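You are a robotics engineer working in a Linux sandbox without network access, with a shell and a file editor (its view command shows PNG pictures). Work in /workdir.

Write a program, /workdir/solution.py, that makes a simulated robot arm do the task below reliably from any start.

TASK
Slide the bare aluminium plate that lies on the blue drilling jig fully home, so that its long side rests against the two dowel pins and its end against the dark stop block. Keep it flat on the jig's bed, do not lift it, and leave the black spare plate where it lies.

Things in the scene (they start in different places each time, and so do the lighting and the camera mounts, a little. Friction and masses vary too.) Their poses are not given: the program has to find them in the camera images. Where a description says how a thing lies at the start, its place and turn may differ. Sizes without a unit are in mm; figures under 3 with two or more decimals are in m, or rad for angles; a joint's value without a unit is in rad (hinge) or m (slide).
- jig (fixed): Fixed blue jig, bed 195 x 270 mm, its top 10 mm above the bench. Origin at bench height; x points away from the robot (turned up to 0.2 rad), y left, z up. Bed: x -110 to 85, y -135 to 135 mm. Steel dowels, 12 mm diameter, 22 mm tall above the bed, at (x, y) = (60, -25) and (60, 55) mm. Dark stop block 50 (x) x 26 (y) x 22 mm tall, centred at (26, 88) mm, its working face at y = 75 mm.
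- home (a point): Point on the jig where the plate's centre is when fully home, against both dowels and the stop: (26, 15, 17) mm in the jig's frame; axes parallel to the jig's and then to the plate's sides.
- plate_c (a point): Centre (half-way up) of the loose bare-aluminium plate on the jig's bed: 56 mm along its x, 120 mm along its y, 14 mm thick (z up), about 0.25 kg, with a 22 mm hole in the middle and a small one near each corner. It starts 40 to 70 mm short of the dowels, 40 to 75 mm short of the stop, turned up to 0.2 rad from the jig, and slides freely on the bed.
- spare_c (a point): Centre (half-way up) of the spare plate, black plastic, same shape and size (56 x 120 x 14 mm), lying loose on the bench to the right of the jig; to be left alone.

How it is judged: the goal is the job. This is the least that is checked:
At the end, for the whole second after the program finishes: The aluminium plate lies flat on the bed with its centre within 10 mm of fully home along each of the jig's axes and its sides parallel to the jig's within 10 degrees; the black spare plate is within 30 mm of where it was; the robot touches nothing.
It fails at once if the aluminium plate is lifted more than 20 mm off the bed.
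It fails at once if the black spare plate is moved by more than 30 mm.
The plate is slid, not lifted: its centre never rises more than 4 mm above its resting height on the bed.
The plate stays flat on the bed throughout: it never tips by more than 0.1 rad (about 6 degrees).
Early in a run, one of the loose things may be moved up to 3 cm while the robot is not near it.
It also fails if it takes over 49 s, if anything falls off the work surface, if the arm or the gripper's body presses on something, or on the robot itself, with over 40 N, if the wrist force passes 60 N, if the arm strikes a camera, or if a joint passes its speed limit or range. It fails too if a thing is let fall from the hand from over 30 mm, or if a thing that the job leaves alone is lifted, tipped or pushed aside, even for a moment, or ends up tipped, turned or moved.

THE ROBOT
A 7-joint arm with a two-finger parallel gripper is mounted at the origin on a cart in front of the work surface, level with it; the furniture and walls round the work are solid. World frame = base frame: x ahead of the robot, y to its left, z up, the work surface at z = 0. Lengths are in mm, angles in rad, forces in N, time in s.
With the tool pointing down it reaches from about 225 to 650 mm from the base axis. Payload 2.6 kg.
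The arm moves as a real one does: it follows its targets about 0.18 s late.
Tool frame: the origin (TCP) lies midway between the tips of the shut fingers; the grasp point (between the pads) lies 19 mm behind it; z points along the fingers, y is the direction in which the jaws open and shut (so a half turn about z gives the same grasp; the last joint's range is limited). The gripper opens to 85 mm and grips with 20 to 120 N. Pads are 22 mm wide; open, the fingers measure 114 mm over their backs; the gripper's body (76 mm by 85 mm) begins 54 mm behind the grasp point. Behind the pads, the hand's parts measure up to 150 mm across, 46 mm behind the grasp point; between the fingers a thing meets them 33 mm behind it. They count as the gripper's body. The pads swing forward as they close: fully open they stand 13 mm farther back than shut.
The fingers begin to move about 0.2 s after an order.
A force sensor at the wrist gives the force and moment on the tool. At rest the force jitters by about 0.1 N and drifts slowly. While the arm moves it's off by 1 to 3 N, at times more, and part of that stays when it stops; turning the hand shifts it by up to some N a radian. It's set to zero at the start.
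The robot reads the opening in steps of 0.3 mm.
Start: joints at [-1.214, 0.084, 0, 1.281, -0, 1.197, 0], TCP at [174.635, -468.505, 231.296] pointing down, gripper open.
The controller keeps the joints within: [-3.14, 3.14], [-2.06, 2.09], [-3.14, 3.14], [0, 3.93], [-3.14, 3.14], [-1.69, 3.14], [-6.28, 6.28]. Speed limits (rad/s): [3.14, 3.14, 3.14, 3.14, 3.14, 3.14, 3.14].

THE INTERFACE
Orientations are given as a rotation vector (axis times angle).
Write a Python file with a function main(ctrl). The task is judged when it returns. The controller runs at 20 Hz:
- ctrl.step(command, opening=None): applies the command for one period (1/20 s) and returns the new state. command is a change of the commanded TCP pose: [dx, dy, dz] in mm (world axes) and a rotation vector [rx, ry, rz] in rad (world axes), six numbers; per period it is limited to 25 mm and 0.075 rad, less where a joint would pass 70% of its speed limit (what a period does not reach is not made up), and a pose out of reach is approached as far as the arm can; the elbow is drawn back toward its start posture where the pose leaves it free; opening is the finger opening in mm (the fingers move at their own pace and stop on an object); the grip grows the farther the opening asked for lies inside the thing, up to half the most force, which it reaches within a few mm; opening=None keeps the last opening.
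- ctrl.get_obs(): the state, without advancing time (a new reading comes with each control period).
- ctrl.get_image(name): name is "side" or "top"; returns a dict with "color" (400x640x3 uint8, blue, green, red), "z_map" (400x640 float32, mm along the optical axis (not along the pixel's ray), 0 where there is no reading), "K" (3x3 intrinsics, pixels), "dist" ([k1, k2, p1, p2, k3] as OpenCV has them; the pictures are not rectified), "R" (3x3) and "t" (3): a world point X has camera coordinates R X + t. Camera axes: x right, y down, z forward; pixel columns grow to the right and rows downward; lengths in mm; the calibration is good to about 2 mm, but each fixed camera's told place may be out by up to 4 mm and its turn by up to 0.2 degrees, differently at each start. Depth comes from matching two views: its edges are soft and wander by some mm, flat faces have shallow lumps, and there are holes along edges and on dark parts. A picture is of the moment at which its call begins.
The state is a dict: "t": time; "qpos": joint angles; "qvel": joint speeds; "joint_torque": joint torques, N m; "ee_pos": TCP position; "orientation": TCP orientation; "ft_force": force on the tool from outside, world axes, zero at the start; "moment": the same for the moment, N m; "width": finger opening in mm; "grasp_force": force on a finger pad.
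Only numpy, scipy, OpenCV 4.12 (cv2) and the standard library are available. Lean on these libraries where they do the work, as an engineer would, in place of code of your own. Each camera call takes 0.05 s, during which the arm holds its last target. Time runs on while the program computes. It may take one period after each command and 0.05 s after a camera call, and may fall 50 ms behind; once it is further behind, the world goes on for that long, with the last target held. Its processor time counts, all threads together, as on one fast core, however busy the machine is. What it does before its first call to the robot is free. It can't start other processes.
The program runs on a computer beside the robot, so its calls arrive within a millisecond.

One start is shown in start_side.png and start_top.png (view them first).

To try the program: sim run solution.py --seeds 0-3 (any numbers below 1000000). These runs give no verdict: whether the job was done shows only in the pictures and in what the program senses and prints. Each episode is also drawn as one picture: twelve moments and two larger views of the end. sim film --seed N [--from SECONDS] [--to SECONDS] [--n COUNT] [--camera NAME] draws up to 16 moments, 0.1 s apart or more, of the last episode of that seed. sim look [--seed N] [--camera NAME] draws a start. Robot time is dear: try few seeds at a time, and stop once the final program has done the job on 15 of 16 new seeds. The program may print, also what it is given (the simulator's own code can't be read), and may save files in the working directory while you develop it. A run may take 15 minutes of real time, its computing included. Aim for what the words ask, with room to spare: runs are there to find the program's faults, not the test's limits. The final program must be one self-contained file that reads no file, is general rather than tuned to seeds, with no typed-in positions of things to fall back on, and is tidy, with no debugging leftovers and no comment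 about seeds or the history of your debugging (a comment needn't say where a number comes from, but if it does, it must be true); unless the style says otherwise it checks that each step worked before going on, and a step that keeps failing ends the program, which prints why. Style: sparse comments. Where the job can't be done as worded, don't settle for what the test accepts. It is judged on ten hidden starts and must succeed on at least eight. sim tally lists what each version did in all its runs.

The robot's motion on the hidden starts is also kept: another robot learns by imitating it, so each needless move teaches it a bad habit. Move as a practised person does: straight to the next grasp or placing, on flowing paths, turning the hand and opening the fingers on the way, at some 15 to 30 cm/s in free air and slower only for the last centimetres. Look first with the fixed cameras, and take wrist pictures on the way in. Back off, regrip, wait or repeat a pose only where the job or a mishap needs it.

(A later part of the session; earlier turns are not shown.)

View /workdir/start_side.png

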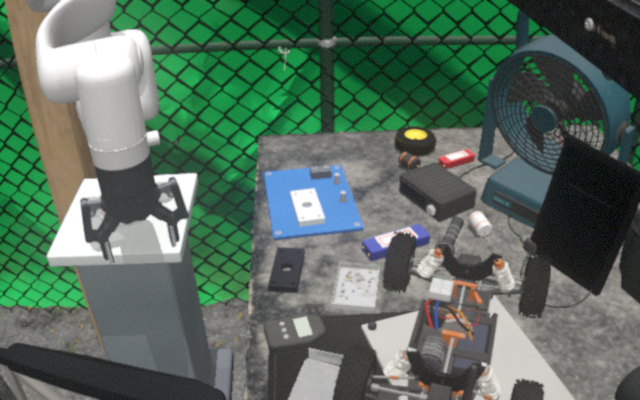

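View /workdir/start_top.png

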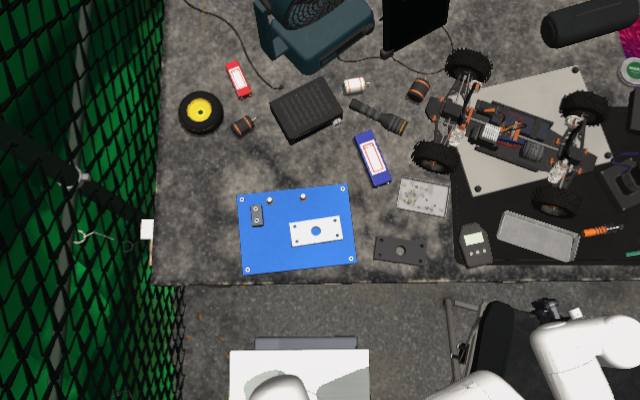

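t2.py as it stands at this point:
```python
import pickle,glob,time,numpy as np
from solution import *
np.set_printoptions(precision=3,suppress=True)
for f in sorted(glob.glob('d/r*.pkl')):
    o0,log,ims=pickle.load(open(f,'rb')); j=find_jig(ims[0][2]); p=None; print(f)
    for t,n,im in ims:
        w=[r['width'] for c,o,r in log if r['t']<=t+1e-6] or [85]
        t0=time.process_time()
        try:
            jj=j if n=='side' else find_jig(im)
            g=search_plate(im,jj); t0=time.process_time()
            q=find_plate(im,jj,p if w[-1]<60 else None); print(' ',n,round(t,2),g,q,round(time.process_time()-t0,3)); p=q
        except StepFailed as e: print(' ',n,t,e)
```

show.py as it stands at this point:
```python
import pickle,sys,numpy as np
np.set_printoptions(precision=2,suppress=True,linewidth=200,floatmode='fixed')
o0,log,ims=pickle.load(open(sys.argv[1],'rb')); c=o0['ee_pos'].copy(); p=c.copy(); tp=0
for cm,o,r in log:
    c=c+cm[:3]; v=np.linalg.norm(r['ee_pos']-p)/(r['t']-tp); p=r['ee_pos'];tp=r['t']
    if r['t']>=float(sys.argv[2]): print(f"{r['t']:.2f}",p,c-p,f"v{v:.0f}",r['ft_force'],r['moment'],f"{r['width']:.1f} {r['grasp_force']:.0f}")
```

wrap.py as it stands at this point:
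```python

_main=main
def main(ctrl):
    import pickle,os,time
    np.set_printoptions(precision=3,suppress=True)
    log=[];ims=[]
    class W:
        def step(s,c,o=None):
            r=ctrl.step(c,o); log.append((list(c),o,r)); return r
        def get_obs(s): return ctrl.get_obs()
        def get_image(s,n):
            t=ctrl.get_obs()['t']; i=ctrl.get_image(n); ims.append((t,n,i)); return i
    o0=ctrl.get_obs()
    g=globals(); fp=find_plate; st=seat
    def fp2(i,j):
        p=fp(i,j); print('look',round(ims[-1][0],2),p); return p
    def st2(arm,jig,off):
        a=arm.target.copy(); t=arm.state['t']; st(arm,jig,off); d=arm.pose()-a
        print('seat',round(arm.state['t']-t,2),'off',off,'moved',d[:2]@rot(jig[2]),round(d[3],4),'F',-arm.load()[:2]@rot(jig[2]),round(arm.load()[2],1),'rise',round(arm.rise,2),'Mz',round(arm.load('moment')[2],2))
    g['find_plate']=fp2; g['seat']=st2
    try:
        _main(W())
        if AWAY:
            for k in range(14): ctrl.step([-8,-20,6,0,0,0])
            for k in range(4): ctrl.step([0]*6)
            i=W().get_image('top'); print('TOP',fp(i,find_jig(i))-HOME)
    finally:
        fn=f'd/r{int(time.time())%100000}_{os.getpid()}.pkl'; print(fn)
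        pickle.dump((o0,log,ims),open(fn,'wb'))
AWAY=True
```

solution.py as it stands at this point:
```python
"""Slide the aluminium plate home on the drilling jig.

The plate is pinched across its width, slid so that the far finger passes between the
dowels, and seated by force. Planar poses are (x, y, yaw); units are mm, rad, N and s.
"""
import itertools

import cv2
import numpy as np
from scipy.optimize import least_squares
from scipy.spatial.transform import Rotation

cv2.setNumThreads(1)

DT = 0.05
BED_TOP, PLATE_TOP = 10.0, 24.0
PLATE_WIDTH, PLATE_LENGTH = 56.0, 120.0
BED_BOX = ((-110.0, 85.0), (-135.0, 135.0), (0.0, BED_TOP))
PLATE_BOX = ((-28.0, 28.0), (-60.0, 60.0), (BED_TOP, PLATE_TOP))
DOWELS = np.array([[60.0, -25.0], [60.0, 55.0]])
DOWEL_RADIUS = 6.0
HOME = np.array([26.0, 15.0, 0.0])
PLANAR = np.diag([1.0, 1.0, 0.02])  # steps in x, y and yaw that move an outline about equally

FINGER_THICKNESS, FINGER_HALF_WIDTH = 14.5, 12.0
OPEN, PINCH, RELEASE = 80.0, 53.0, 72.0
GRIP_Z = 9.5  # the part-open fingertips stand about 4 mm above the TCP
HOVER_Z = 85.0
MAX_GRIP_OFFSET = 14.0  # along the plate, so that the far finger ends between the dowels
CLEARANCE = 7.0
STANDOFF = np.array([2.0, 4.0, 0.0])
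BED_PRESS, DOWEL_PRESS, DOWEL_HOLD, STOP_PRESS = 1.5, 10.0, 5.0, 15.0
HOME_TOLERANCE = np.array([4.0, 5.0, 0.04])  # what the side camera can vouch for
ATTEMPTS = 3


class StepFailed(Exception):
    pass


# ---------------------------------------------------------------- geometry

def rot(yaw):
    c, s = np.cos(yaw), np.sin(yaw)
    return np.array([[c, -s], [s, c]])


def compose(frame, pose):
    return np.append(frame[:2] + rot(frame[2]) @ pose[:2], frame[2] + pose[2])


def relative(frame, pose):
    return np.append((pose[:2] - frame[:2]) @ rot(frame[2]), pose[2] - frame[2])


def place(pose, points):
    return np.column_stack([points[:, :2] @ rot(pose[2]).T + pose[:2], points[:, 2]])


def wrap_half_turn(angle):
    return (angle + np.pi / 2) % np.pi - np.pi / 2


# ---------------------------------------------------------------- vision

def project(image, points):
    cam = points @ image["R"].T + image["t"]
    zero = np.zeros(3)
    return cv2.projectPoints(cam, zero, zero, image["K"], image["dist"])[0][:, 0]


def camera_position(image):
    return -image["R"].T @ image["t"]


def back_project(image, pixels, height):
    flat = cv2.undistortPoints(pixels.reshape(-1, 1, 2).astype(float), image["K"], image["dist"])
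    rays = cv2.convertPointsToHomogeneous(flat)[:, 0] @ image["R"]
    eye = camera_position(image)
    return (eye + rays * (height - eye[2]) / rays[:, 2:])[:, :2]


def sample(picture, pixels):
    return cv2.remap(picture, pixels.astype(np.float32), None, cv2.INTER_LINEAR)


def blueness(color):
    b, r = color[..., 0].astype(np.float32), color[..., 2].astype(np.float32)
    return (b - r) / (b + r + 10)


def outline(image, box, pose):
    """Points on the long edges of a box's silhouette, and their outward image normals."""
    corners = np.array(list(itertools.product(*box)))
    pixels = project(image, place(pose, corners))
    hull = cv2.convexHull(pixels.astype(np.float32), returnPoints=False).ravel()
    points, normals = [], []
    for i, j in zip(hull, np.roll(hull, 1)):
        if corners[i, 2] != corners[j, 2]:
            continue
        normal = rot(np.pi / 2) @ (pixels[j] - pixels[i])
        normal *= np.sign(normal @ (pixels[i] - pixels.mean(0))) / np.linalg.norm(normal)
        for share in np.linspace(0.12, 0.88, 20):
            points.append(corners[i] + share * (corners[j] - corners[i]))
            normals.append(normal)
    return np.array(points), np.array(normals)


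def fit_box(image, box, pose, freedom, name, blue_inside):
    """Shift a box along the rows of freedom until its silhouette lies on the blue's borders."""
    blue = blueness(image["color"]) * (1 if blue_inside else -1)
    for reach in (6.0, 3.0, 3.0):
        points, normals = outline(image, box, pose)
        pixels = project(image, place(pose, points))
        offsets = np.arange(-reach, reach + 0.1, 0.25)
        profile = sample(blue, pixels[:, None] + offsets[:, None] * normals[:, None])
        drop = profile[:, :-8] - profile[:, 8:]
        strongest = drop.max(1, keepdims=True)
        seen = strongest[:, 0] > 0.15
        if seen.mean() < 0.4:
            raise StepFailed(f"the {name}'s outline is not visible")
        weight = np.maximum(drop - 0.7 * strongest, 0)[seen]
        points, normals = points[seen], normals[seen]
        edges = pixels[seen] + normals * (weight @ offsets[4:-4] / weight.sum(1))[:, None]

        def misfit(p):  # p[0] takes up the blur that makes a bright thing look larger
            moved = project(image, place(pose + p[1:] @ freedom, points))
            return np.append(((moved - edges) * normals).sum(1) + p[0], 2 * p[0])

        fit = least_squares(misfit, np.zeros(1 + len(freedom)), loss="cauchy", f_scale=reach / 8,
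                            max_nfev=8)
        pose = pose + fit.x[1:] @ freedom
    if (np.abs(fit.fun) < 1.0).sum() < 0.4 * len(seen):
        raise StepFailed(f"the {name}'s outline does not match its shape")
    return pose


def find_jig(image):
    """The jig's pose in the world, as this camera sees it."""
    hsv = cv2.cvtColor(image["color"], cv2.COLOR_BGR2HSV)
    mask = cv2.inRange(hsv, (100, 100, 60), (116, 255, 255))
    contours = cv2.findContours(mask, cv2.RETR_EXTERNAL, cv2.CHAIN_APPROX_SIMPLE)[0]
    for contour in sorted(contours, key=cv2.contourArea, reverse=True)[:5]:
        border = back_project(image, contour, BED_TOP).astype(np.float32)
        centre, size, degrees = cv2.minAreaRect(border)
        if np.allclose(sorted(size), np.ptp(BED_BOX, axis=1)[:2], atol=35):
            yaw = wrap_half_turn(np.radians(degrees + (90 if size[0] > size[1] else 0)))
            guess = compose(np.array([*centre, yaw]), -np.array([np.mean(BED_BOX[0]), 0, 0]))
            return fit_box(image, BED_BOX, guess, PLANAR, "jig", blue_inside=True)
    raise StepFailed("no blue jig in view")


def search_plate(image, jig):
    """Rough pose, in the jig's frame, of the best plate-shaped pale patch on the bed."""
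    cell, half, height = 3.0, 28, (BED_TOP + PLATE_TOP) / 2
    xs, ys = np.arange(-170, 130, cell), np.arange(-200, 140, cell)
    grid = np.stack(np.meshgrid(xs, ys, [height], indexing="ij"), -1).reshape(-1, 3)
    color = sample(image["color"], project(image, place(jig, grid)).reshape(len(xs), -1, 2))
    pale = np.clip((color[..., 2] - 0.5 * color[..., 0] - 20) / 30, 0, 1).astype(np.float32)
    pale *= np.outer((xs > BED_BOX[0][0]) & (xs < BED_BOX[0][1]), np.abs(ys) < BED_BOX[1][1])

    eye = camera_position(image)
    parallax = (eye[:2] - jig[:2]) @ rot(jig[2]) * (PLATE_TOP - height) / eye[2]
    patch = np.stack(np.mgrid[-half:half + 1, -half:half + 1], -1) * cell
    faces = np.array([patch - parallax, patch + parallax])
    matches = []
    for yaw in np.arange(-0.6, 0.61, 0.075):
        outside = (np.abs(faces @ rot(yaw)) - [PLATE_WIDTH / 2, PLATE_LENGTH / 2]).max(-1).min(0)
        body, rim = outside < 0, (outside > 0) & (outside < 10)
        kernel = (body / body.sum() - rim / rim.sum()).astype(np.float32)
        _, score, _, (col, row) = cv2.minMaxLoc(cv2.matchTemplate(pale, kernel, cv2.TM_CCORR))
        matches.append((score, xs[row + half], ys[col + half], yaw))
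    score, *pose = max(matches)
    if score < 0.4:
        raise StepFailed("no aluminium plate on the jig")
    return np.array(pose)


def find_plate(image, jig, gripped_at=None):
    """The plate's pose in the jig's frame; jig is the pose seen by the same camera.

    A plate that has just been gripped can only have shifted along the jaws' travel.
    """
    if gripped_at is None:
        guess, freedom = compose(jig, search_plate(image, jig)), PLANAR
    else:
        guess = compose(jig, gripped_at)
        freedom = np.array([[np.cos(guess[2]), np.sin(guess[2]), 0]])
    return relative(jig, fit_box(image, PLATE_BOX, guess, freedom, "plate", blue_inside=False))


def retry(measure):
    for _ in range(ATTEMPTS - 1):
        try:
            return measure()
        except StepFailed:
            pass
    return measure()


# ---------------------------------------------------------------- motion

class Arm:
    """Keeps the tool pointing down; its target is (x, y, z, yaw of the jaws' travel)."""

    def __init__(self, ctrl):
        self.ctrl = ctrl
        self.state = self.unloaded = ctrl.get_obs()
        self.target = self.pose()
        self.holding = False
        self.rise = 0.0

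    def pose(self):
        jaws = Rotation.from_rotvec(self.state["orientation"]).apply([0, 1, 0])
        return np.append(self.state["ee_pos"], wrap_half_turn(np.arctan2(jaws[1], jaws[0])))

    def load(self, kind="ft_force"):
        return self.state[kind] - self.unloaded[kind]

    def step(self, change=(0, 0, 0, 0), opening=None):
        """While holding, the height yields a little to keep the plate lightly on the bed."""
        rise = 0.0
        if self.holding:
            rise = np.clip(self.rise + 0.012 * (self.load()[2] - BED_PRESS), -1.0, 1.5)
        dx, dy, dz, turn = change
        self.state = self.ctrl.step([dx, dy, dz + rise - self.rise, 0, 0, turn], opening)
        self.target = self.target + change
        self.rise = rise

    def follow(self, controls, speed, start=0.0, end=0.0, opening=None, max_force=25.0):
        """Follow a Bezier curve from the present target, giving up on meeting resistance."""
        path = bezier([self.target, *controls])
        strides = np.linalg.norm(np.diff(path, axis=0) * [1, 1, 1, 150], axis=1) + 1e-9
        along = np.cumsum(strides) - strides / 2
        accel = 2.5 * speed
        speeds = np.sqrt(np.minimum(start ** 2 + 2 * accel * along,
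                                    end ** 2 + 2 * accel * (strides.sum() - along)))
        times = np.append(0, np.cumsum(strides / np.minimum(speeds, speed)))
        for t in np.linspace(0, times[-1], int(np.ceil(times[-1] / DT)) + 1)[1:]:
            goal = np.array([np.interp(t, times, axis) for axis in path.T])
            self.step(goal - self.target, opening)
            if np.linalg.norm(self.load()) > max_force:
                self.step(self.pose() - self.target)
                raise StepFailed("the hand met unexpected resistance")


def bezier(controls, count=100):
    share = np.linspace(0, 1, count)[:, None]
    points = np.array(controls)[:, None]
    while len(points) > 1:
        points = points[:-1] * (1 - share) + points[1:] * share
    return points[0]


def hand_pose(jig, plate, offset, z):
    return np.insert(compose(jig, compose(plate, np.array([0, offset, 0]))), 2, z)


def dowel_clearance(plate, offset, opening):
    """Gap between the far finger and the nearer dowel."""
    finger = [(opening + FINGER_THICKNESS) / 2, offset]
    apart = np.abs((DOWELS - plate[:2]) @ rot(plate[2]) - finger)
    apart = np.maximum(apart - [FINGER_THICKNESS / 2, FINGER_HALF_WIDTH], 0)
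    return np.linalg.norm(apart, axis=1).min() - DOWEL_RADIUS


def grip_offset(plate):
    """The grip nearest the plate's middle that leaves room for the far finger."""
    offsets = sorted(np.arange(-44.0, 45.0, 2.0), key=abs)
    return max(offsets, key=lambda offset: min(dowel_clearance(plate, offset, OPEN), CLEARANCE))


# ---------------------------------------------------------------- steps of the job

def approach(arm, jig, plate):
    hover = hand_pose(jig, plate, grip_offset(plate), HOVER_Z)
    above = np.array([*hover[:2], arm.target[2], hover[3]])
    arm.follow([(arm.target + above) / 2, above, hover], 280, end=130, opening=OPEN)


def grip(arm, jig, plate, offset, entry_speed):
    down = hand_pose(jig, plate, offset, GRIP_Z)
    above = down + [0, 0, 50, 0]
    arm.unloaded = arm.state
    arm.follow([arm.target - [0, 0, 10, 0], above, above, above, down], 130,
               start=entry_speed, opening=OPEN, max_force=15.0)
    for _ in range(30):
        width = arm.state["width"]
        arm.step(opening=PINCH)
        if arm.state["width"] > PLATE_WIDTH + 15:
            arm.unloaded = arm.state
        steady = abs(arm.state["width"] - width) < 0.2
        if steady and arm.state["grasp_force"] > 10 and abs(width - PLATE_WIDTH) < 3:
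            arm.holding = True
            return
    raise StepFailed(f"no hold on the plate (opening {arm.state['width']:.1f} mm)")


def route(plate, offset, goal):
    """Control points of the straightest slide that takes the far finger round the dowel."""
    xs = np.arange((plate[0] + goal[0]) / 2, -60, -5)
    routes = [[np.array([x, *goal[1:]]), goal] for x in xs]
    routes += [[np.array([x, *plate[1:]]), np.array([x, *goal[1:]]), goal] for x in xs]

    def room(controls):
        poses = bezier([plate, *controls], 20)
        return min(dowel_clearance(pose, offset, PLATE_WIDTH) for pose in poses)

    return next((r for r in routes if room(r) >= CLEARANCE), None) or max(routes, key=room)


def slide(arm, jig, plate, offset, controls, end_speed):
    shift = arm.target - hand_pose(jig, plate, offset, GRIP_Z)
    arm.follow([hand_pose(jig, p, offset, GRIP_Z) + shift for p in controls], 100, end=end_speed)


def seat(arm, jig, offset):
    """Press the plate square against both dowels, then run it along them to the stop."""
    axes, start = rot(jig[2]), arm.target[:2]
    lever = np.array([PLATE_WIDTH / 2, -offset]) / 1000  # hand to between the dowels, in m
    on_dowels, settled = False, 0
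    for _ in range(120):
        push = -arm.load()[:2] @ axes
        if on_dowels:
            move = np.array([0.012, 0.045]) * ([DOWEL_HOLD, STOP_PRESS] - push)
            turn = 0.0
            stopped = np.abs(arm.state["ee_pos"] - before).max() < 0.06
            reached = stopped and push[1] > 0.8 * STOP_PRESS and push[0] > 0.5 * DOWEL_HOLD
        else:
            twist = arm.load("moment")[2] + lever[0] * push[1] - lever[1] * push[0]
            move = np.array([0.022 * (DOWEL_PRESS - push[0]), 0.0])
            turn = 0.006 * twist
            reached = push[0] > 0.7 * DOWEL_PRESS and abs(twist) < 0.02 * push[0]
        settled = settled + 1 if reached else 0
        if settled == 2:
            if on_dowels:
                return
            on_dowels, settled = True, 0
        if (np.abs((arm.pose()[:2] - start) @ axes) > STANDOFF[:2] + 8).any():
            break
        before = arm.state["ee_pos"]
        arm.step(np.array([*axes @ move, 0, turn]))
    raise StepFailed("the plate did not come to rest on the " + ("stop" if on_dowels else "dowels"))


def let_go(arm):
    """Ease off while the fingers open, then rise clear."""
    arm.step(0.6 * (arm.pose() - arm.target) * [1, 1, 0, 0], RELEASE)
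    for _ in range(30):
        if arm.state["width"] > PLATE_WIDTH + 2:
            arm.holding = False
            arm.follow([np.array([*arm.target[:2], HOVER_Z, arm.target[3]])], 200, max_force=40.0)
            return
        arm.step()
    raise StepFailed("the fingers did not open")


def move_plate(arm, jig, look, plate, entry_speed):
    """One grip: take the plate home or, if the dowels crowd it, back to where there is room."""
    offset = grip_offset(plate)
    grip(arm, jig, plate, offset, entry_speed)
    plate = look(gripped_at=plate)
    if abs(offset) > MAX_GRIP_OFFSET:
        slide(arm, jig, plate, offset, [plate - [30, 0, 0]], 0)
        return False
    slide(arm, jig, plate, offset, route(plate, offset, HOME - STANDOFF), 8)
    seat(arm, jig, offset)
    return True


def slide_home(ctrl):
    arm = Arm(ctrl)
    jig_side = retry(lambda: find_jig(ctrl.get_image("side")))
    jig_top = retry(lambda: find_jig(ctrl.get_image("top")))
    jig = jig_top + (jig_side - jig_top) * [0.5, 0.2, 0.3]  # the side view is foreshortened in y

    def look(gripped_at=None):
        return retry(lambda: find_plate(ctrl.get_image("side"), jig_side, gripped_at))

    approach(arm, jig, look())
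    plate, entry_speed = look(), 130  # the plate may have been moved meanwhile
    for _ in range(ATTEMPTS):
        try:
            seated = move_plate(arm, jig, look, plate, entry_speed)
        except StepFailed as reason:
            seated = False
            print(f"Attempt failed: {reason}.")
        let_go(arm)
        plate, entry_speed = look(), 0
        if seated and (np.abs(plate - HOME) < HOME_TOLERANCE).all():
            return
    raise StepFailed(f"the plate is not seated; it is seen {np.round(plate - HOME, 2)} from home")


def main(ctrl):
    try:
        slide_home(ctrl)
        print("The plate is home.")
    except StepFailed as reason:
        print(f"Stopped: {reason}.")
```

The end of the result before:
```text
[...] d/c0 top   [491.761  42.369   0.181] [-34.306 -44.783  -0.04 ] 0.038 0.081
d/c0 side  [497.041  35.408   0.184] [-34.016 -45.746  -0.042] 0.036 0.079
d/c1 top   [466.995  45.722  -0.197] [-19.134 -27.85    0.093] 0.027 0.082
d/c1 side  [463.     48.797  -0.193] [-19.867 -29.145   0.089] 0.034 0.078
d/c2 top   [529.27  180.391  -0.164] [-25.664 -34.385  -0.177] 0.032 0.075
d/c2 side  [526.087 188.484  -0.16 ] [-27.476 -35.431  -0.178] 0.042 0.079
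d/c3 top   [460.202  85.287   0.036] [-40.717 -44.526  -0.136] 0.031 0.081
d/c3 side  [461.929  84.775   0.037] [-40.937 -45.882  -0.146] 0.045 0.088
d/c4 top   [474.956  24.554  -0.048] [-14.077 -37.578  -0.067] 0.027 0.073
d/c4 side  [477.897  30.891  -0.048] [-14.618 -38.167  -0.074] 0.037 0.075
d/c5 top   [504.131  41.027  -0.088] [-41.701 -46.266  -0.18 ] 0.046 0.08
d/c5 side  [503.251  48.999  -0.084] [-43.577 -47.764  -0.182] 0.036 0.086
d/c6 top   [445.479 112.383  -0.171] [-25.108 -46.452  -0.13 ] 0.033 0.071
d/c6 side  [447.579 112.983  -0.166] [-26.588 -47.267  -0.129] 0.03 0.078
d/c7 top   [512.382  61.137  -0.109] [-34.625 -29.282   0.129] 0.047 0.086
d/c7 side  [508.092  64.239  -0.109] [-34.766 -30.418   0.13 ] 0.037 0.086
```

```bash
cd /workdir; python3 - <<'E'
s=open('solution.py').read()
s=s.replace('cell, half, height = 3.0, 28,','cell, half, height = 4.0, 21,').replace('np.arange(-0.6, 0.61, 0.075)','np.arange(-0.48, 0.49, 0.08)')
s=s.replace('''        outside = (np.abs(faces @ rot(yaw)) - [PLATE_WIDTH / 2, PLATE_LENGTH / 2]).max(-1).min(0)
''','''        across, along = np.abs(np.tensordot(rot(yaw), faces, (0, -1)))
        outside = np.maximum(across - PLATE_WIDTH / 2, along - PLATE_LENGTH / 2).min(0)
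''').replace('max_nfev=8','max_nfev=5')
s=s.replace('BED_PRESS, DOWEL_PRESS, DOWEL_HOLD, STOP_PRESS = 1.5, 10.0, 5.0, 15.0','''BED_PRESS, DOWEL_PRESS, DOWEL_HOLD, STOP_PRESS = 1.0, 10.0, 4.0, 16.0
ARM_GIVE = np.diag([0.2, 0.42])  # mm/N, along and across the arm's reach''')
s=s.replace('''        rise = 0.0
        if self.holding:
            rise = np.clip(self.rise + 0.012 * (self.load()[2] - BED_PRESS), -1.0, 1.5)
''','''        rise = 0.0
        if self.holding:
            ceiling = 3.0 if self.state["ee_pos"][2] < GRIP_Z + 1.5 else self.rise
            rise = np.clip(self.rise + 0.02 * (self.load()[2] - BED_PRESS), -1.0, ceiling)
''')
a=s.index('def seat('); b=s.index('def let_go')
s=s[:a]+'''def seat(arm, jig, offset):
    """Press the plate square against both dowels, then run it along them to the stop."""
    axes, start = rot(jig[2]), arm.target[:2]
    reach = rot(np.arctan2(start[1], start[0]))
    gain = 0.17 * reach @ ARM_GIVE @ reach.T @ axes
    lever = np.array([PLATE_WIDTH / 2, -offset]) / 1000  # hand to between the dowels, in m

    def press(rule, name):
        settled = 0
        for _ in range(100):
            push = -arm.load()[:2] @ axes
            wanted, turn, reached = rule(push)
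            before = arm.pose()
            arm.step(np.array([*gain @ (wanted - push), 0, turn]))
            still = np.linalg.norm((arm.pose() - before)[:2]) < 0.08
            settled = settled + 1 if reached and still else 0
            if settled == 2:
                return
            if (np.abs((arm.pose()[:2] - start) @ axes) > STANDOFF[:2] + 8).any():
                break
        raise StepFailed(f"the plate did not come to rest on the {name}")

    def to_dowels(push):
        twist = arm.load("moment")[2] + lever[0] * push[1] - lever[1] * push[0]
        both_loaded = push[0] > 0.7 * DOWEL_PRESS and abs(twist) < 0.02 * push[0]
        return np.array([DOWEL_PRESS, 0]), 0.006 * twist, both_loaded

    def to_stop(push):
        most_friction = push[0] + arm.load()[2] + 5
        blocked = push[1] > max(0.75 * STOP_PRESS, most_friction) and push[0] > 0.5 * DOWEL_HOLD
        return np.array([DOWEL_HOLD, STOP_PRESS]), 0.0, blocked

    press(to_dowels, "dowels")
    press(to_stop, "stop")


'''+s[b:]
s=s.replace('''    arm.step(0.6 * (arm.pose() - arm.target) * [1, 1, 0, 0], RELEASE)
''','''    arm.step(0.7 * (arm.pose() - arm.target) * [1, 1, 0, 0], RELEASE)
''')
open('solution.py','w').write(s)
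E
sed -i 's/def fp2(i,j):/def fp2(i,j,g=None):/; s/p=fp(i,j); print/p=fp(i,j,g); print/' wrap.py
OMP_NUM_THREADS=1 python3 t2.py
cat solution.py wrap.py > dev.py; sim run dev.py --seeds 1-3; python3 show.py $(ls -t d/r*|head -1) 3.5 | head -100
```

```text
d/r18117_1017.pkl
  side 0.0 [-22.   -28.     0.08] [-19.818 -29.142   0.09 ] 0.051
  top 0.05 [-18.   -28.     0.08] [-19.139 -27.852   0.093] 0.048
  side 2.55 [-18.   -28.     0.08] [-19.783 -30.062   0.09 ] 0.048
  side 3.8 [-14. -32.   0.] [-18.691 -29.963   0.09 ] 0.025
  side 9.4 [22. 12.  0.] [24.162 11.828  0.005] 0.047
d/r18290_1095.pkl
  side 0.0 [-22.   -28.     0.08] [-19.818 -29.142   0.09 ] 0.049
  top 0.05 [-18.   -28.     0.08] [-19.139 -27.852   0.093] 0.046
  side 0.1 [-22.   -28.     0.08] [-19.843 -29.148   0.089] 0.048
  side 2.6 [-18.   -28.     0.08] [-19.733 -30.108   0.091] 0.05
  side 3.85 [-14. -32.   0.] [-18.666 -30.011   0.091] 0.023
  side 9.05 [26.  8.  0.] [25.436 11.55   0.004] 0.05
  top 10.0 [26. 16.  0.] [26.431 14.945 -0.002] 0.048
d/r18291_1096.pkl
  side 0.0 [-34. -44.   0.] [-34.001 -45.819  -0.042] 0.056
  top 0.05 [-34. -44.   0.] [-34.303 -44.776  -0.04 ] 0.047
  side 0.1 [-34. -44.   0.] [-34.011 -45.774  -0.043] 0.047
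  side 2.55 [-34. -48.   0.] [-34.406 -46.852  -0.03 ] 0.052
  side 3.8 [-34. -48.   0.] [-33.936 -46.866  -0.03 ] 0.023
  side 8.35 [26. 12.  0.] [27.205 14.108 -0.003] 0.044
  side 8.4 [26. 12.  0.] [27.171 14.064 -0.004] 0.047
  side 8.45 [26. 12.  0.] [27.251 14.004 -0.003] 0.044
  top 9.4 [26. 16.  0.] [26.319 14.618 -0.009] 0.048
d/r18292_1099.pkl
  side 0.0 [-26.   -32.    -0.24] [-27.237 -35.038  -0.181] 0.056
  top 0.05 [-26.   -36.    -0.16] [-25.66  -34.377  -0.177] 0.054
  side 0.1 [-26.   -32.    -0.24] [-27.187 -35.036  -0.181] 0.055
  side 3.1 [-26.   -32.    -0.16] [-27.16  -35.062  -0.181] 0.056
  side 4.35 [-26.   -36.    -0.16] [-24.949 -35.467  -0.181] 0.029
  side 8.7 [26. 12.  0.] [26.595 13.216 -0.   ] 0.049
  top 9.65 [26. 12.  0.] [26.554 12.574 -0.006] 0.053
seed 1: ran (9.9 s)
  peaks (forces smoothed over 0.04 s; joint_speed as a share of its limit): {'wrist_N': 14.93, 'joint_speed': 0.29}
  printed:
    look 0.1 [-34.011 -45.774  -0.043]
    look 2.55 [-34.407 -46.851  -0.03 ]
    look 3.8 [-33.936 -46.865  -0.03 ]
    seat 1.55 off 0.0 moved [1.818 2.637] -0.0058 F [ 4.048 14.238] 0.1 rise 1.48 Mz 0.6
    look 7.6 [27.004 14.043 -0.004]
    The plate is home.
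    TOP [ 0.267 -0.434 -0.009]
    d/r18451_1221.pkl
seed 2: ran (10.8 s)
  peaks (forces smoothed over 0.04 s; joint_speed as a share of its limit): {'wrist_N': 16.25, 'joint_speed': 0.35}
  printed:
    look 0.1 [-27.187 -35.036  -0.181]
    look 3.1 [-27.16  -35.062  -0.181]
    look 4.35 [-24.969 -35.463  -0.181]
    seat 2.0 off 0.0 moved [1.803 3.586] -0.0086 F [ 3.759 14.921] 3.5 rise 2.21 Mz 0.67
    look 8.5 [26.942 16.803 -0.001]
    The plate is home.
    TOP [ 0.293 -0.012 -0.008]
    d/r18456_1222.pkl
seed 3: ran (10.4 s)
  peaks (forces smoothed over 0.04 s; joint_speed as a share of its limit): {'wrist_N': 15.88, 'joint_speed': 0.3}
  printed:
    look 0.1 [-40.932 -45.989  -0.146]
    look 2.65 [-40.635 -46.356  -0.124]
    look 3.9 [-37.682 -46.725  -0.124]
    seat 1.9 off 0.0 moved [4.059 2.548] -0.0062 F [ 4.486 14.787] 3.0 rise 1.54 Mz 0.68
    look 8.1 [26.284 13.1   -0.022]
    The plate is home.
    TOP [ 0.579 -0.013 -0.004]
    d/r18454_1223.pkl
seed 1 drawn, picture: /workdir/pics/film_15_1.png
seed 2 drawn, picture: /workdir/pics/film_15_2.png
seed 3 drawn, picture: /workdir/pics/film_15_3.png
3 run
3.50 [495.16 151.81  61.56] [ -0.14  -0.07 -21.67] v126 [-0.41 -0.24  0.32] [ 0.00 -0.00  0.01] 80.0 0
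3.55 [495.19 151.81  55.19] [ -0.17  -0.07 -21.71] v127 [ 0.11 -0.13  0.12] [ 0.01 -0.02  0.02] 80.0 0
3.60 [495.20 151.81  48.79] [ -0.18  -0.06 -21.09] v128 [-0.49 -0.48  0.36] [ 0.01  0.01 -0.01] 80.0 0
3.65 [495.18 151.79  42.44] [ -0.16  -0.05 -19.74] v127 [-0.21 -1.04 -0.07] [ 0.02 -0.01  0.00] 80.0 0
3.70 [495.12 151.77  36.31] [ -0.10  -0.02 -17.79] v123 [-0.23 -0.94  0.13] [ 0.02  0.00 -0.00] 80.0 0
3.75 [495.07 151.75  30.64] [ -0.05  -0.00 -15.49] v113 [-0.57 -0.22  0.25] [ 0.02 -0.02  0.01] 80.0 0
3.80 [494.95 151.72  25.51] [  0.06   0.02 -12.96] v103 [-0.21  0.07  0.42] [0.01 0.00 0.01] 80.0 0
3.85 [494.83 151.70  21.07] [  0.18   0.05 -10.17] v89 [-0.67 -0.32  0.57] [0.02 0.00 0.00] 80.0 0
3.90 [494.74 151.70  17.41] [ 0.28  0.05 -7.91] v73 [-0.50 -0.15  0.02] [0.01 0.00 0.00] 80.0 0
3.95 [494.69 151.68  14.52] [ 0.32  0.06 -5.02] v58 [-0.01 -0.19 -0.03] [ 0.02 -0.01 -0.00] 80.0 0
4.00 [494.69 151.67  12.43] [ 0.33  0.07 -2.93] v42 [-0.06  0.03 -0.26] [ 0.01 -0.00  0.01] 80.0 0
4.05 [494.66 151.66  11.01] [ 0.36  0.08 -1.51] v28 [ 0.18 -0.71 -0.44] [ 0.02 -0.02 -0.00] 80.0 0
4.10 [494.68 151.67  10.20] [ 0.34  0.07 -0.70] v16 [-0.19 -0.58 -0.14] [ 0.01 -0.00  0.02] 80.0 0
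4.15 [494.75 151.70   9.80] [ 0.27  0.05 -0.30] v8 [-0.44 -0.37  0.06] [ 0.02 -0.00  0.01] 74.2 0
4.20 [494.82 151.72   9.60] [ 0.20  0.02 -0.10] v4 [-0.41 -0.46  0.15] [ 0.02 -0.00 -0.00] 67.4 0
4.25 [494.87 151.73   9.51] [ 0.14  0.01 -0.01] v2 [-0.33 -0.43  0.03] [ 0.02 -0.01 -0.00] 60.3 0
4.30 [494.95 151.77   9.78] [ 0.06 -0.02 -0.28] v6 [-1.12 -1.63  6.50] [-0.18  0.42  0.03] 54.4 59
4.35 [495.14 151.81   9.94] [-0.12 -0.06 -0.44] v5 [-2.05 -0.85  4.01] [0.00 0.44 0.02] 54.4 64
4.45 [495.14 151.81   9.94] [ 0.34  0.55 -0.38] v0 [-1.65 -0.88  3.42] [-0.02  0.37  0.03] 54.4 64
4.50 [495.15 151.83   9.93] [ 1.00  1.41 -0.33] v1 [-2.64 -1.31  4.51] [-0.11  0.52 -0.03] 54.4 64
4.55 [495.22 151.88   9.93] [ 1.98  2.71 -0.25] v2 [-3.97 -2.56  5.60] [-0.31  0.66 -0.06] 54.4 64
4.60 [495.49 152.09   9.92] [ 3.10  4.28 -0.16] v7 [-4.38 -3.47  5.86] [-0.46  0.67 -0.03] 54.4 64
4.65 [496.18 152.66   9.94] [ 4.19  5.91 -0.08] v18 [-3.50 -3.77  4.68] [-0.44  0.52 -0.03] 54.4 64
4.70 [497.23 153.73   9.95] [ 5.30  7.44 -0.02] v30 [-2.82 -3.52  3.73] [-0.38  0.40 -0.01] 54.4 64
4.75 [498.55 155.29   9.89] [6.56 8.87 0.10] v41 [-2.13 -2.93  2.46] [-0.35  0.33 -0.02] 54.4 64
4.80 [500.23 157.34   9.90] [ 7.86 10.10  0.12] v53 [-1.98 -2.45  1.65] [-0.32  0.27 -0.01] 54.4 64
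4.85 [502.26 159.78   9.91] [ 8.96 10.90  0.12] v63 [-2.05 -2.16  1.16] [-0.30  0.23 -0.01] 54.4 64
4.90 [504.66 162.58   9.92] [ 9.80 11.25  0.11] v74 [-2.06 -2.55  1.10] [-0.28  0.21 -0.02] 54.4 64
4.95 [507.36 165.61   9.93] [10.49 11.25  0.10] v81 [-2.05 -2.21  0.69] [-0.26  0.19 -0.01] 54.4 64
5.00 [510.29 168.72   9.94] [11.12 11.02  0.08] v86 [-2.48 -2.39 -0.14] [-0.27  0.20 -0.03] 54.4 64
5.05 [513.42 171.83   9.95] [11.74 10.61  0.05] v88 [-2.69 -2.04  1.02] [-0.26  0.21 -0.03] 54.4 64
5.10 [516.72 174.86   9.96] [12.40 10.02  0.04] v90 [-1.72 -2.66  0.74] [-0.27  0.25 -0.03] 54.4 64
5.15 [520.21 177.77   9.97] [13.11  9.22  0.02] v91 [-2.92 -2.58  1.43] [-0.26  0.26 -0.03] 54.4 64
5.20 [523.89 180.51   9.98] [13.45  8.01  0.02] v92 [-2.43 -1.97  1.01] [-0.25  0.29 -0.03] 54.4 64
5.25 [527.73 183.02  10.00] [13.24  6.45  0.00] v92 [-2.14 -1.36  1.85] [-0.22  0.29 -0.03] 54.4 64
5.30 [531.61 185.19  10.01] [12.52  4.74  0.01] v89 [-2.77 -1.22  1.15] [-0.18  0.30 -0.01] 54.4 64
5.35 [535.36 186.93  10.02] [11.36  3.12 -0.00] v83 [-2.65 -1.07  1.51] [-0.15  0.33 -0.03] 54.4 64
5.40 [538.85 188.20  10.03] [ 9.85  1.77 -0.00] v74 [-3.00 -0.36  1.89] [-0.12  0.36 -0.01] 54.4 64
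5.45 [541.95 189.03  10.03] [8.11 0.79 0.01] v64 [-2.94 -1.08  1.89] [-0.09  0.39 -0.00] 54.4 64
5.50 [544.58 189.52  10.04] [6.25 0.18 0.02] v53 [-3.50 -0.78  1.91] [-0.05  0.38 -0.01] 54.4 64
5.55 [546.68 189.77  10.04] [ 4.44 -0.28  0.03] v42 [-3.17 -0.51  2.02] [-0.03  0.37 -0.00] 54.4 64
5.60 [548.25 189.86  10.12] [ 3.15 -0.57 -0.03] v32 [-3.27 -0.05  2.55] [-0.00  0.43 -0.02] 54.4 64
5.65 [549.30 189.87  10.13] [ 2.39 -0.74 -0.00] v21 [-3.20 -0.14  2.07] [ 0.01  0.42 -0.00] 54.4 64
5.70 [550.02 189.83  10.13] [ 1.96 -0.88  0.02] v14 [-2.92 -0.16  2.18] [ 0.04  0.39 -0.00] 54.4 64
5.75 [550.53 189.76  10.13] [ 1.74 -0.99  0.03] v10 [-2.82 -0.18  1.88] [ 0.09  0.38 -0.00] 54.4 64
5.80 [550.93 189.67  10.13] [ 1.64 -1.08  0.05] v8 [-2.66  0.15  1.62] [0.10 0.34 0.01] 54.4 64
5.85 [551.28 189.57  10.13] [ 1.59 -1.14  0.06] v7 [-2.69  0.11  1.41] [0.13 0.31 0.00] 54.4 64
5.90 [551.61 189.45  10.14] [ 1.56 -1.19  0.07] v7 [-2.40  0.35  1.22] [0.15 0.29 0.02] 54.4 64
5.95 [551.93 189.32  10.14] [ 1.56 -1.21  0.07] v7 [-2.50  0.57  0.93] [0.15 0.27 0.02] 54.4 64
6.00 [552.24 189.18  10.14] [ 1.55 -1.20  0.06] v7 [-2.27  0.54  0.88] [0.17 0.27 0.01] 54.4 64
6.05 [552.55 189.03  10.14] [ 1.56 -1.20  0.06] v7 [-2.53  0.71  1.12] [0.16 0.26 0.02] 54.4 64
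6.10 [552.73 188.95  10.13] [ 1.68 -1.24  0.07] v4 [-4.87  0.90  3.10] [ 0.19  0.66 -0.03] 54.4 64
6.15 [552.76 188.95  10.14] [ 1.85 -1.33  0.10] v1 [-5.95  0.87  3.74] [ 0.17  0.81 -0.05] 54.4 64
6.20 [552.81 188.95  10.15] [ 1.97 -1.40  0.14] v1 [-7.17  0.75  4.63] [ 0.17  1.01 -0.09] 54.4 64
6.25 [552.85 188.95  10.17] [ 2.06 -1.47  0.20] v1 [-8.20  0.48  5.17] [ 0.17  1.15 -0.11] 54.4 64
6.30 [552.90 188.95  10.18] [ 2.10 -1.55  0.27] v1 [-8.58  0.60  5.28] [ 0.17  1.22 -0.10] 54.4 64
6.35 [552.93 188.95  10.20] [ 2.14 -1.61  0.33] v1 [-8.98  0.92  5.35] [ 0.20  1.28 -0.11] 54.4 64
6.40 [552.96 188.96  10.21] [ 1.85 -0.49  0.41] v0 [-9.25  0.69  5.16] [ 0.19  1.30 -0.08] 54.4 64
6.45 [552.97 189.00  10.22] [1.57 0.59 0.48] v1 [-8.77 -0.08  5.02] [ 0.08  1.25 -0.04] 54.4 64
6.50 [552.97 189.07  10.23] [1.32 1.58 0.55] v1 [-8.42 -1.64  4.56] [-0.17  1.16  0.00] 54.4 64
6.55 [552.96 189.15  10.23] [1.11 2.45 0.62] v2 [-7.78 -3.17  4.49] [-0.43  1.08  0.03] 54.4 64
6.60 [552.95 189.24  10.23] [0.95 3.21 0.69] v2 [-7.75 -5.05  4.41] [-0.69  1.01  0.10] 54.4 64
6.65 [552.94 189.33  10.24] [0.81 3.83 0.75] v2 [-7.36 -6.42  4.27] [-0.92  0.95  0.11] 54.4 64
6.70 [552.92 189.46  10.24] [0.71 4.32 0.81] v3 [-6.96 -7.07  4.20] [-1.05  0.94  0.12] 54.4 64
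6.75 [552.90 189.73  10.25] [0.63 4.62 0.86] v5 [-6.20 -6.71  3.53] [-0.98  0.86  0.05] 54.4 64
6.80 [552.91 190.33  10.26] [0.54 4.60 0.90] v12 [-3.86 -4.42  1.07] [-0.59  0.57  0.04] 54.4 64
6.85 [553.01 191.48  10.28] [0.43 4.17 0.88] v23 [-1.01 -1.63 -1.26] [-0.12  0.14  0.00] 54.4 63
6.90 [553.11 192.82  10.36] [0.40 3.70 0.76] v27 [-0.09 -9.37 -1.68] [-1.59 -0.17  0.01] 54.4 63
6.95 [553.13 192.74  10.22] [0.57 4.11 0.84] v3 [-1.77 -6.78  0.64] [-1.01  0.18  0.17] 54.4 64
7.00 [553.13 192.76  10.22] [0.67 4.62 0.84] v0 [-3.19 -7.93  1.63] [-1.19  0.37  0.24] 54.4 64
7.05 [553.15 192.79  10.21] [0.71 5.06 0.85] v1 [-4.80 -9.44  3.08] [-1.41  0.54  0.32] 54.4 64
7.10 [553.17 192.82  10.21] [0.70 5.41 0.89] v1 [ -6.14 -10.67   4.21] [-1.62  0.70  0.40] 54.4 64
7.15 [553.18 192.85  10.22] [0.66 5.70 0.95] v1 [ -6.99 -11.72   5.10] [-1.80  0.81  0.47] 54.4 64
7.20 [553.19 192.87  10.22] [0.61 5.94 1.03] v0 [ -7.60 -12.81   5.45] [-1.95  0.86  0.51] 54.4 64
7.25 [553.19 192.89  10.23] [0.55 6.11 1.11] v0 [ -8.05 -13.39   5.34] [-2.06  0.87  0.55] 54.4 64
7.30 [553.19 192.91  10.24] [0.48 6.25 1.18] v0 [ -7.85 -13.80   5.27] [-2.13  0.85  0.60] 54.4 64
7.35 [553.20 192.92  10.25] [0.42 6.36 1.26] v0 [ -7.68 -14.06   4.88] [-2.17  0.79  0.64] 54.4 64
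7.40 [553.21 192.94  10.27] [0.37 6.45 1.32] v0 [ -7.24 -14.31   4.39] [-2.20  0.73  0.66] 54.4 64
7.45 [553.20 192.95  10.27] [0.36 6.52 1.38] v0 [ -6.83 -14.41   3.89] [-2.21  0.67  0.67] 54.4 64
7.50 [553.19 192.95  10.28] [0.36 6.59 1.43] v0 [ -6.55 -14.49   3.59] [-2.23  0.64  0.68] 54.4 64
7.55 [553.19 192.95  10.29] [0.11 1.98 1.47] v0 [ -6.14 -14.39   3.20] [-2.22  0.57  0.69] 54.4 64
7.60 [553.16 192.82  10.32] [0.13 2.11 1.49] v3 [ -4.54 -10.15   0.93] [-1.55  0.41  0.57] 54.4 64
7.65 [553.07 192.72  10.34] [0.23 2.21 1.45] v3 [-2.61 -7.03 -0.98] [-1.02  0.19  0.33] 54.4 64
7.70 [553.05 192.69  10.44] [0.25 2.25 1.32] v2 [-1.14 -5.12 -2.07] [-0.77  0.05  0.17] 54.4 64
7.75 [553.10 193.03  10.59] [0.19 1.90 1.11] v8 [-0.22 -0.53 -0.41] [-0.00 -0.00  0.01] 60.3 0
7.80 [553.33 193.99  11.16] [-0.03  0.94 -0.54] v23 [-0.47 -0.19  0.27] [ 0.00 -0.01  0.01] 67.4 0
7.85 [553.42 194.60  11.44] [-0.12  0.33  1.42] v13 [-0.43 -0.41  0.12] [0.03 0.01 0.01] 71.6 0
7.90 [553.34 194.82  11.51] [-0.04  0.11  4.83] v5 [-0.54 -0.44 -0.30] [ 0.01 -0.01  0.00] 71.9 0
7.95 [553.11 194.82  12.08] [0.19 0.11 8.98] v12 [-0.49 -0.45 -0.46] [ 0.00 -0.01  0.00] 71.9 0
8.00 [552.91 194.78  13.68] [ 0.38  0.16 13.33] v32 [-0.21 -0.36 -0.19] [ 0.01 -0.01  0.00] 71.9 0
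8.05 [552.79 194.74  16.53] [ 0.51  0.19 17.66] v57 [-0.24 -0.06 -0.23] [0.00 0.00 0.02] 71.9 0
8.10 [552.74 194.72  20.66] [ 0.55  0.22 21.93] v83 [ 0.33 -0.49  0.48] [0.02 0.01 0.02] 71.9 0
8.15 [552.75 194.71  26.07] [ 0.55  0.22 25.84] v108 [-0.06 -0.94 -0.20] [0.01 0.00 0.01] 71.9 0
8.20 [552.79 194.71  32.71] [ 0.50  0.22 27.61] v133 [-0.14 -0.68 -0.22] [ 0.01 -0.02  0.01] 71.9 0
8.25 [552.93 194.76  40.35] [ 0.37  0.17 27.14] v153 [-0.11 -0.06 -0.31] [ 0.01  0.02 -0.00] 71.9 0
8.30 [553.16 194.83  48.44] [ 0.14  0.10 25.00] v162 [-0.44  0.06  0.15] [0.00 0.00 0.01] 71.9 0
8.35 [553.42 194.93  56.35] [-0.12  0.01 21.80] v158 [-0.21 -0.03  0.32] [-0.00  0.00  0.01] 71.9 0
8.40 [553.63 195.00  63.59] [-0.33 -0.07 18.04] v145 [ 0.29 -0.26  0.29] [ 0.00 -0.00  0.00] 71.9 0
8.45 [553.77 195.06  69.87] [-0.48 -0.13 14.01] v126 [ 0.52 -1.12  0.10] [ 0.01 -0.01  0.01] 71.9 0
8.50 [553.86 195.09  75.02] [-0.56 -0.16  9.98] v103 [ 0.06 -0.93  0.22] [ 0.01 -0.01  0.02] 71.9 0
```

```bash
cd /workdir; python3 - <<'E'
s=open('solution.py').read()
s=s.replace('''        return np.array([DOWEL_HOLD, STOP_PRESS]), 0.0, blocked

    press(to_dowels, "dowels")
''','''        return np.array([DOWEL_HOLD, STOP_PRESS]), 0.3 * (square - arm.pose()[3]), blocked

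    press(to_dowels, "dowels")
    square = arm.pose()[3]  # a sideways load twists the arm, so this yaw has to be held
''')
s=s.replace('''    arm.step(0.7 * (arm.pose() - arm.target) * [1, 1, 0, 0], RELEASE)
''','''    arm.holding = False
    arm.step(0.7 * (arm.pose() - arm.target) * [1, 1, 0, 1], RELEASE)
''').replace('''            arm.holding = False
            arm.follow''','''            arm.follow''')
s=s.replace('[4.0, 5.0, 0.04]','[5.0, 6.0, 0.06]').replace('1.0, 10.0, 4.0, 16.0','1.0, 10.0, 4.0, 15.0')
s=s.replace('''    plate = look(gripped_at=plate)
''','''    try:
        plate = look(gripped_at=plate)
    except StepFailed:
        print("The fingers hide the plate; going by the look before the grip.")
''')
open('solution.py','w').write(s)
E
cat > t3.py <<'E'
from solution import *
import time
r=np.random.default_rng(0); res=[]
for i in range(1500):
    p=np.array([26-r.uniform(40,70),15-r.uniform(40,75),r.uniform(-.2,.2)])
    dist=i%3>0
    if dist: a=r.uniform(0,6.28); p[:2]+=30*np.array([np.cos(a),np.sin(a)])
    t=time.process_time(); o=grip_offset(p); g=dowel_clearance(p,o,OPEN); rt=route(p,o,HOME-STANDOFF) if abs(o)<=14 else [p-[30,0,0]]; t=time.process_time()-t
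    ps=bezier([p,*rt]); c=min(dowel_clearance(q,o,56) for q in ps)
    pc=min((np.linalg.norm(np.maximum(np.abs((DOWELS-q[:2])@rot(q[2]))-[28,60],0),axis=1)-6).min() for q in ps)
    res.append((dist,abs(o),g,c,pc,len(rt),t))
res=np.array(res); np.set_printoptions(precision=3,suppress=True)
for d in(0,1): x=res[res[:,0]==d]; print(x.min(0),x.max(0),(x[:,1]>14).mean(),(x[:,5]==3).mean(),(x[:,3]<6).mean())
E
python3 t3.py
cat solution.py wrap.py > dev.py; sim run dev.py --seeds 4-9
```

```text
[ 0.     0.    13.095  8.169  2.     2.     0.001] [ 0.     0.    51.377 17.509  2.     2.     0.004] 0.0 0.0 0.0
[1.    0.    7.009 3.813 2.    1.    0.001] [ 1.    26.    75.514 18.41  31.496  3.     0.045] 0.044 0.01 0.015
seed 4: ran (10.55 s)
  peaks (forces smoothed over 0.04 s; joint_speed as a share of its limit): {'wrist_N': 19.46, 'joint_speed': 0.32}
  printed:
    look 0.1 [-26.623 -47.278  -0.128]
    look 2.75 [-26.173 -48.134  -0.113]
    look 4.0 [-28.285 -47.895  -0.113]
    seat 2.0 off 0.0 moved [2.735 3.303] 0.0041 F [ 3.38  14.554] 3.6 rise 2.76 Mz 0.17
    look 8.25 [25.634 12.829  0.002]
    The plate is home.
    TOP [ 0.554  0.446 -0.   ]
    d/r18555_1307.pkl
seed 5: ran (10.3 s)
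  peaks (forces smoothed over 0.04 s; joint_speed as a share of its limit): {'wrist_N': 15.21, 'joint_speed': 0.32}
  printed:
    look 0.1 [-43.53  -47.804  -0.182]
    look 2.6 [-43.248 -48.449  -0.187]
    look 3.85 [-44.342 -48.241  -0.187]
    seat 1.75 off 0.0 moved [2.27  2.549] 0.0001 F [ 4.528 13.053] 2.8 rise 2.23 Mz -0.02
    look 8.0 [26.371 15.606 -0.003]
    The plate is home.
    TOP [ 0.513  0.008 -0.001]
    d/r18556_1309.pkl
seed 6: ran (9.75 s)
  peaks (forces smoothed over 0.04 s; joint_speed as a share of its limit): {'wrist_N': 15.13, 'joint_speed': 0.3}
  printed:
    look 0.1 [-14.596 -38.111  -0.074]
    look 2.55 [-14.47  -38.297  -0.071]
    look 3.8 [-11.816 -38.486  -0.071]
    seat 1.6 off 0.0 moved [1.871 3.94 ] -0.0014 F [ 4.697 14.034] 2.8 rise 1.33 Mz 0.24
    look 7.45 [26.03  14.765 -0.011]
    The plate is home.
    TOP [0.423 0.24  0.   ]
    d/r18552_1308.pkl
seed 7: ran (10.2 s)
  peaks (forces smoothed over 0.04 s; joint_speed as a share of its limit): {'wrist_N': 15.02, 'joint_speed': 0.29}
  printed:
    look 0.1 [-34.689 -30.337   0.133]
    look 2.7 [-35.132 -30.691   0.131]
    look 3.95 [-35.544 -30.745   0.131]
    seat 1.75 off 0.0 moved [1.894 3.187] 0.0005 F [ 4.182 14.099] 2.9 rise 1.96 Mz 0.18
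    look 7.9 [25.646 13.519  0.003]
    The plate is home.
    TOP [ 0.536 -0.06   0.   ]
    d/r18556_1310.pkl
seed 8: ran (10.0 s)
  peaks (forces smoothed over 0.04 s; joint_speed as a share of its limit): {'wrist_N': 13.83, 'joint_speed': 0.3}
  printed:
    look 0.1 [-16.982 -46.486  -0.053]
    look 2.65 [-17.144 -47.252  -0.06 ]
    look 3.9 [-16.148 -47.311  -0.06 ]
    seat 1.65 off 0.0 moved [2.803 3.442] -0.0004 F [ 4.276 13.008] 1.8 rise 1.34 Mz 0.0
    look 7.7 [26.213 11.531 -0.01 ]
    The plate is home.
    TOP [ 0.452 -0.36   0.003]
    d/r18590_1339.pkl
seed 9: ran (10.3 s)
  peaks (forces smoothed over 0.04 s; joint_speed as a share of its limit): {'wrist_N': 14.47, 'joint_speed': 0.29}
  printed:
    look 0.1 [-21.37  -28.712   0.167]
    look 2.85 [-21.49  -28.885   0.17 ]
    look 4.1 [-20.084 -28.643   0.17 ]
    seat 1.8 off 0.0 moved [2.929 3.568] -0.0004 F [ 4.766 13.514] 3.0 rise 1.46 Mz 0.47
    look 8.0 [27.131 14.191 -0.003]
    The plate is home.
    TOP [0.34  0.295 0.001]
    d/r18591_1342.pkl
seed 4 drawn, picture: /workdir/pics/film_21_4.png
seed 5 drawn, picture: /workdir/pics/film_21_5.png
seed 6 drawn, picture: /workdir/pics/film_21_6.png
seed 7 drawn, picture: /workdir/pics/film_21_7.png
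seed 8 drawn, picture: /workdir/pics/film_21_8.png
seed 9 drawn, picture: /workdir/pics/film_21_9.png
6 run
```

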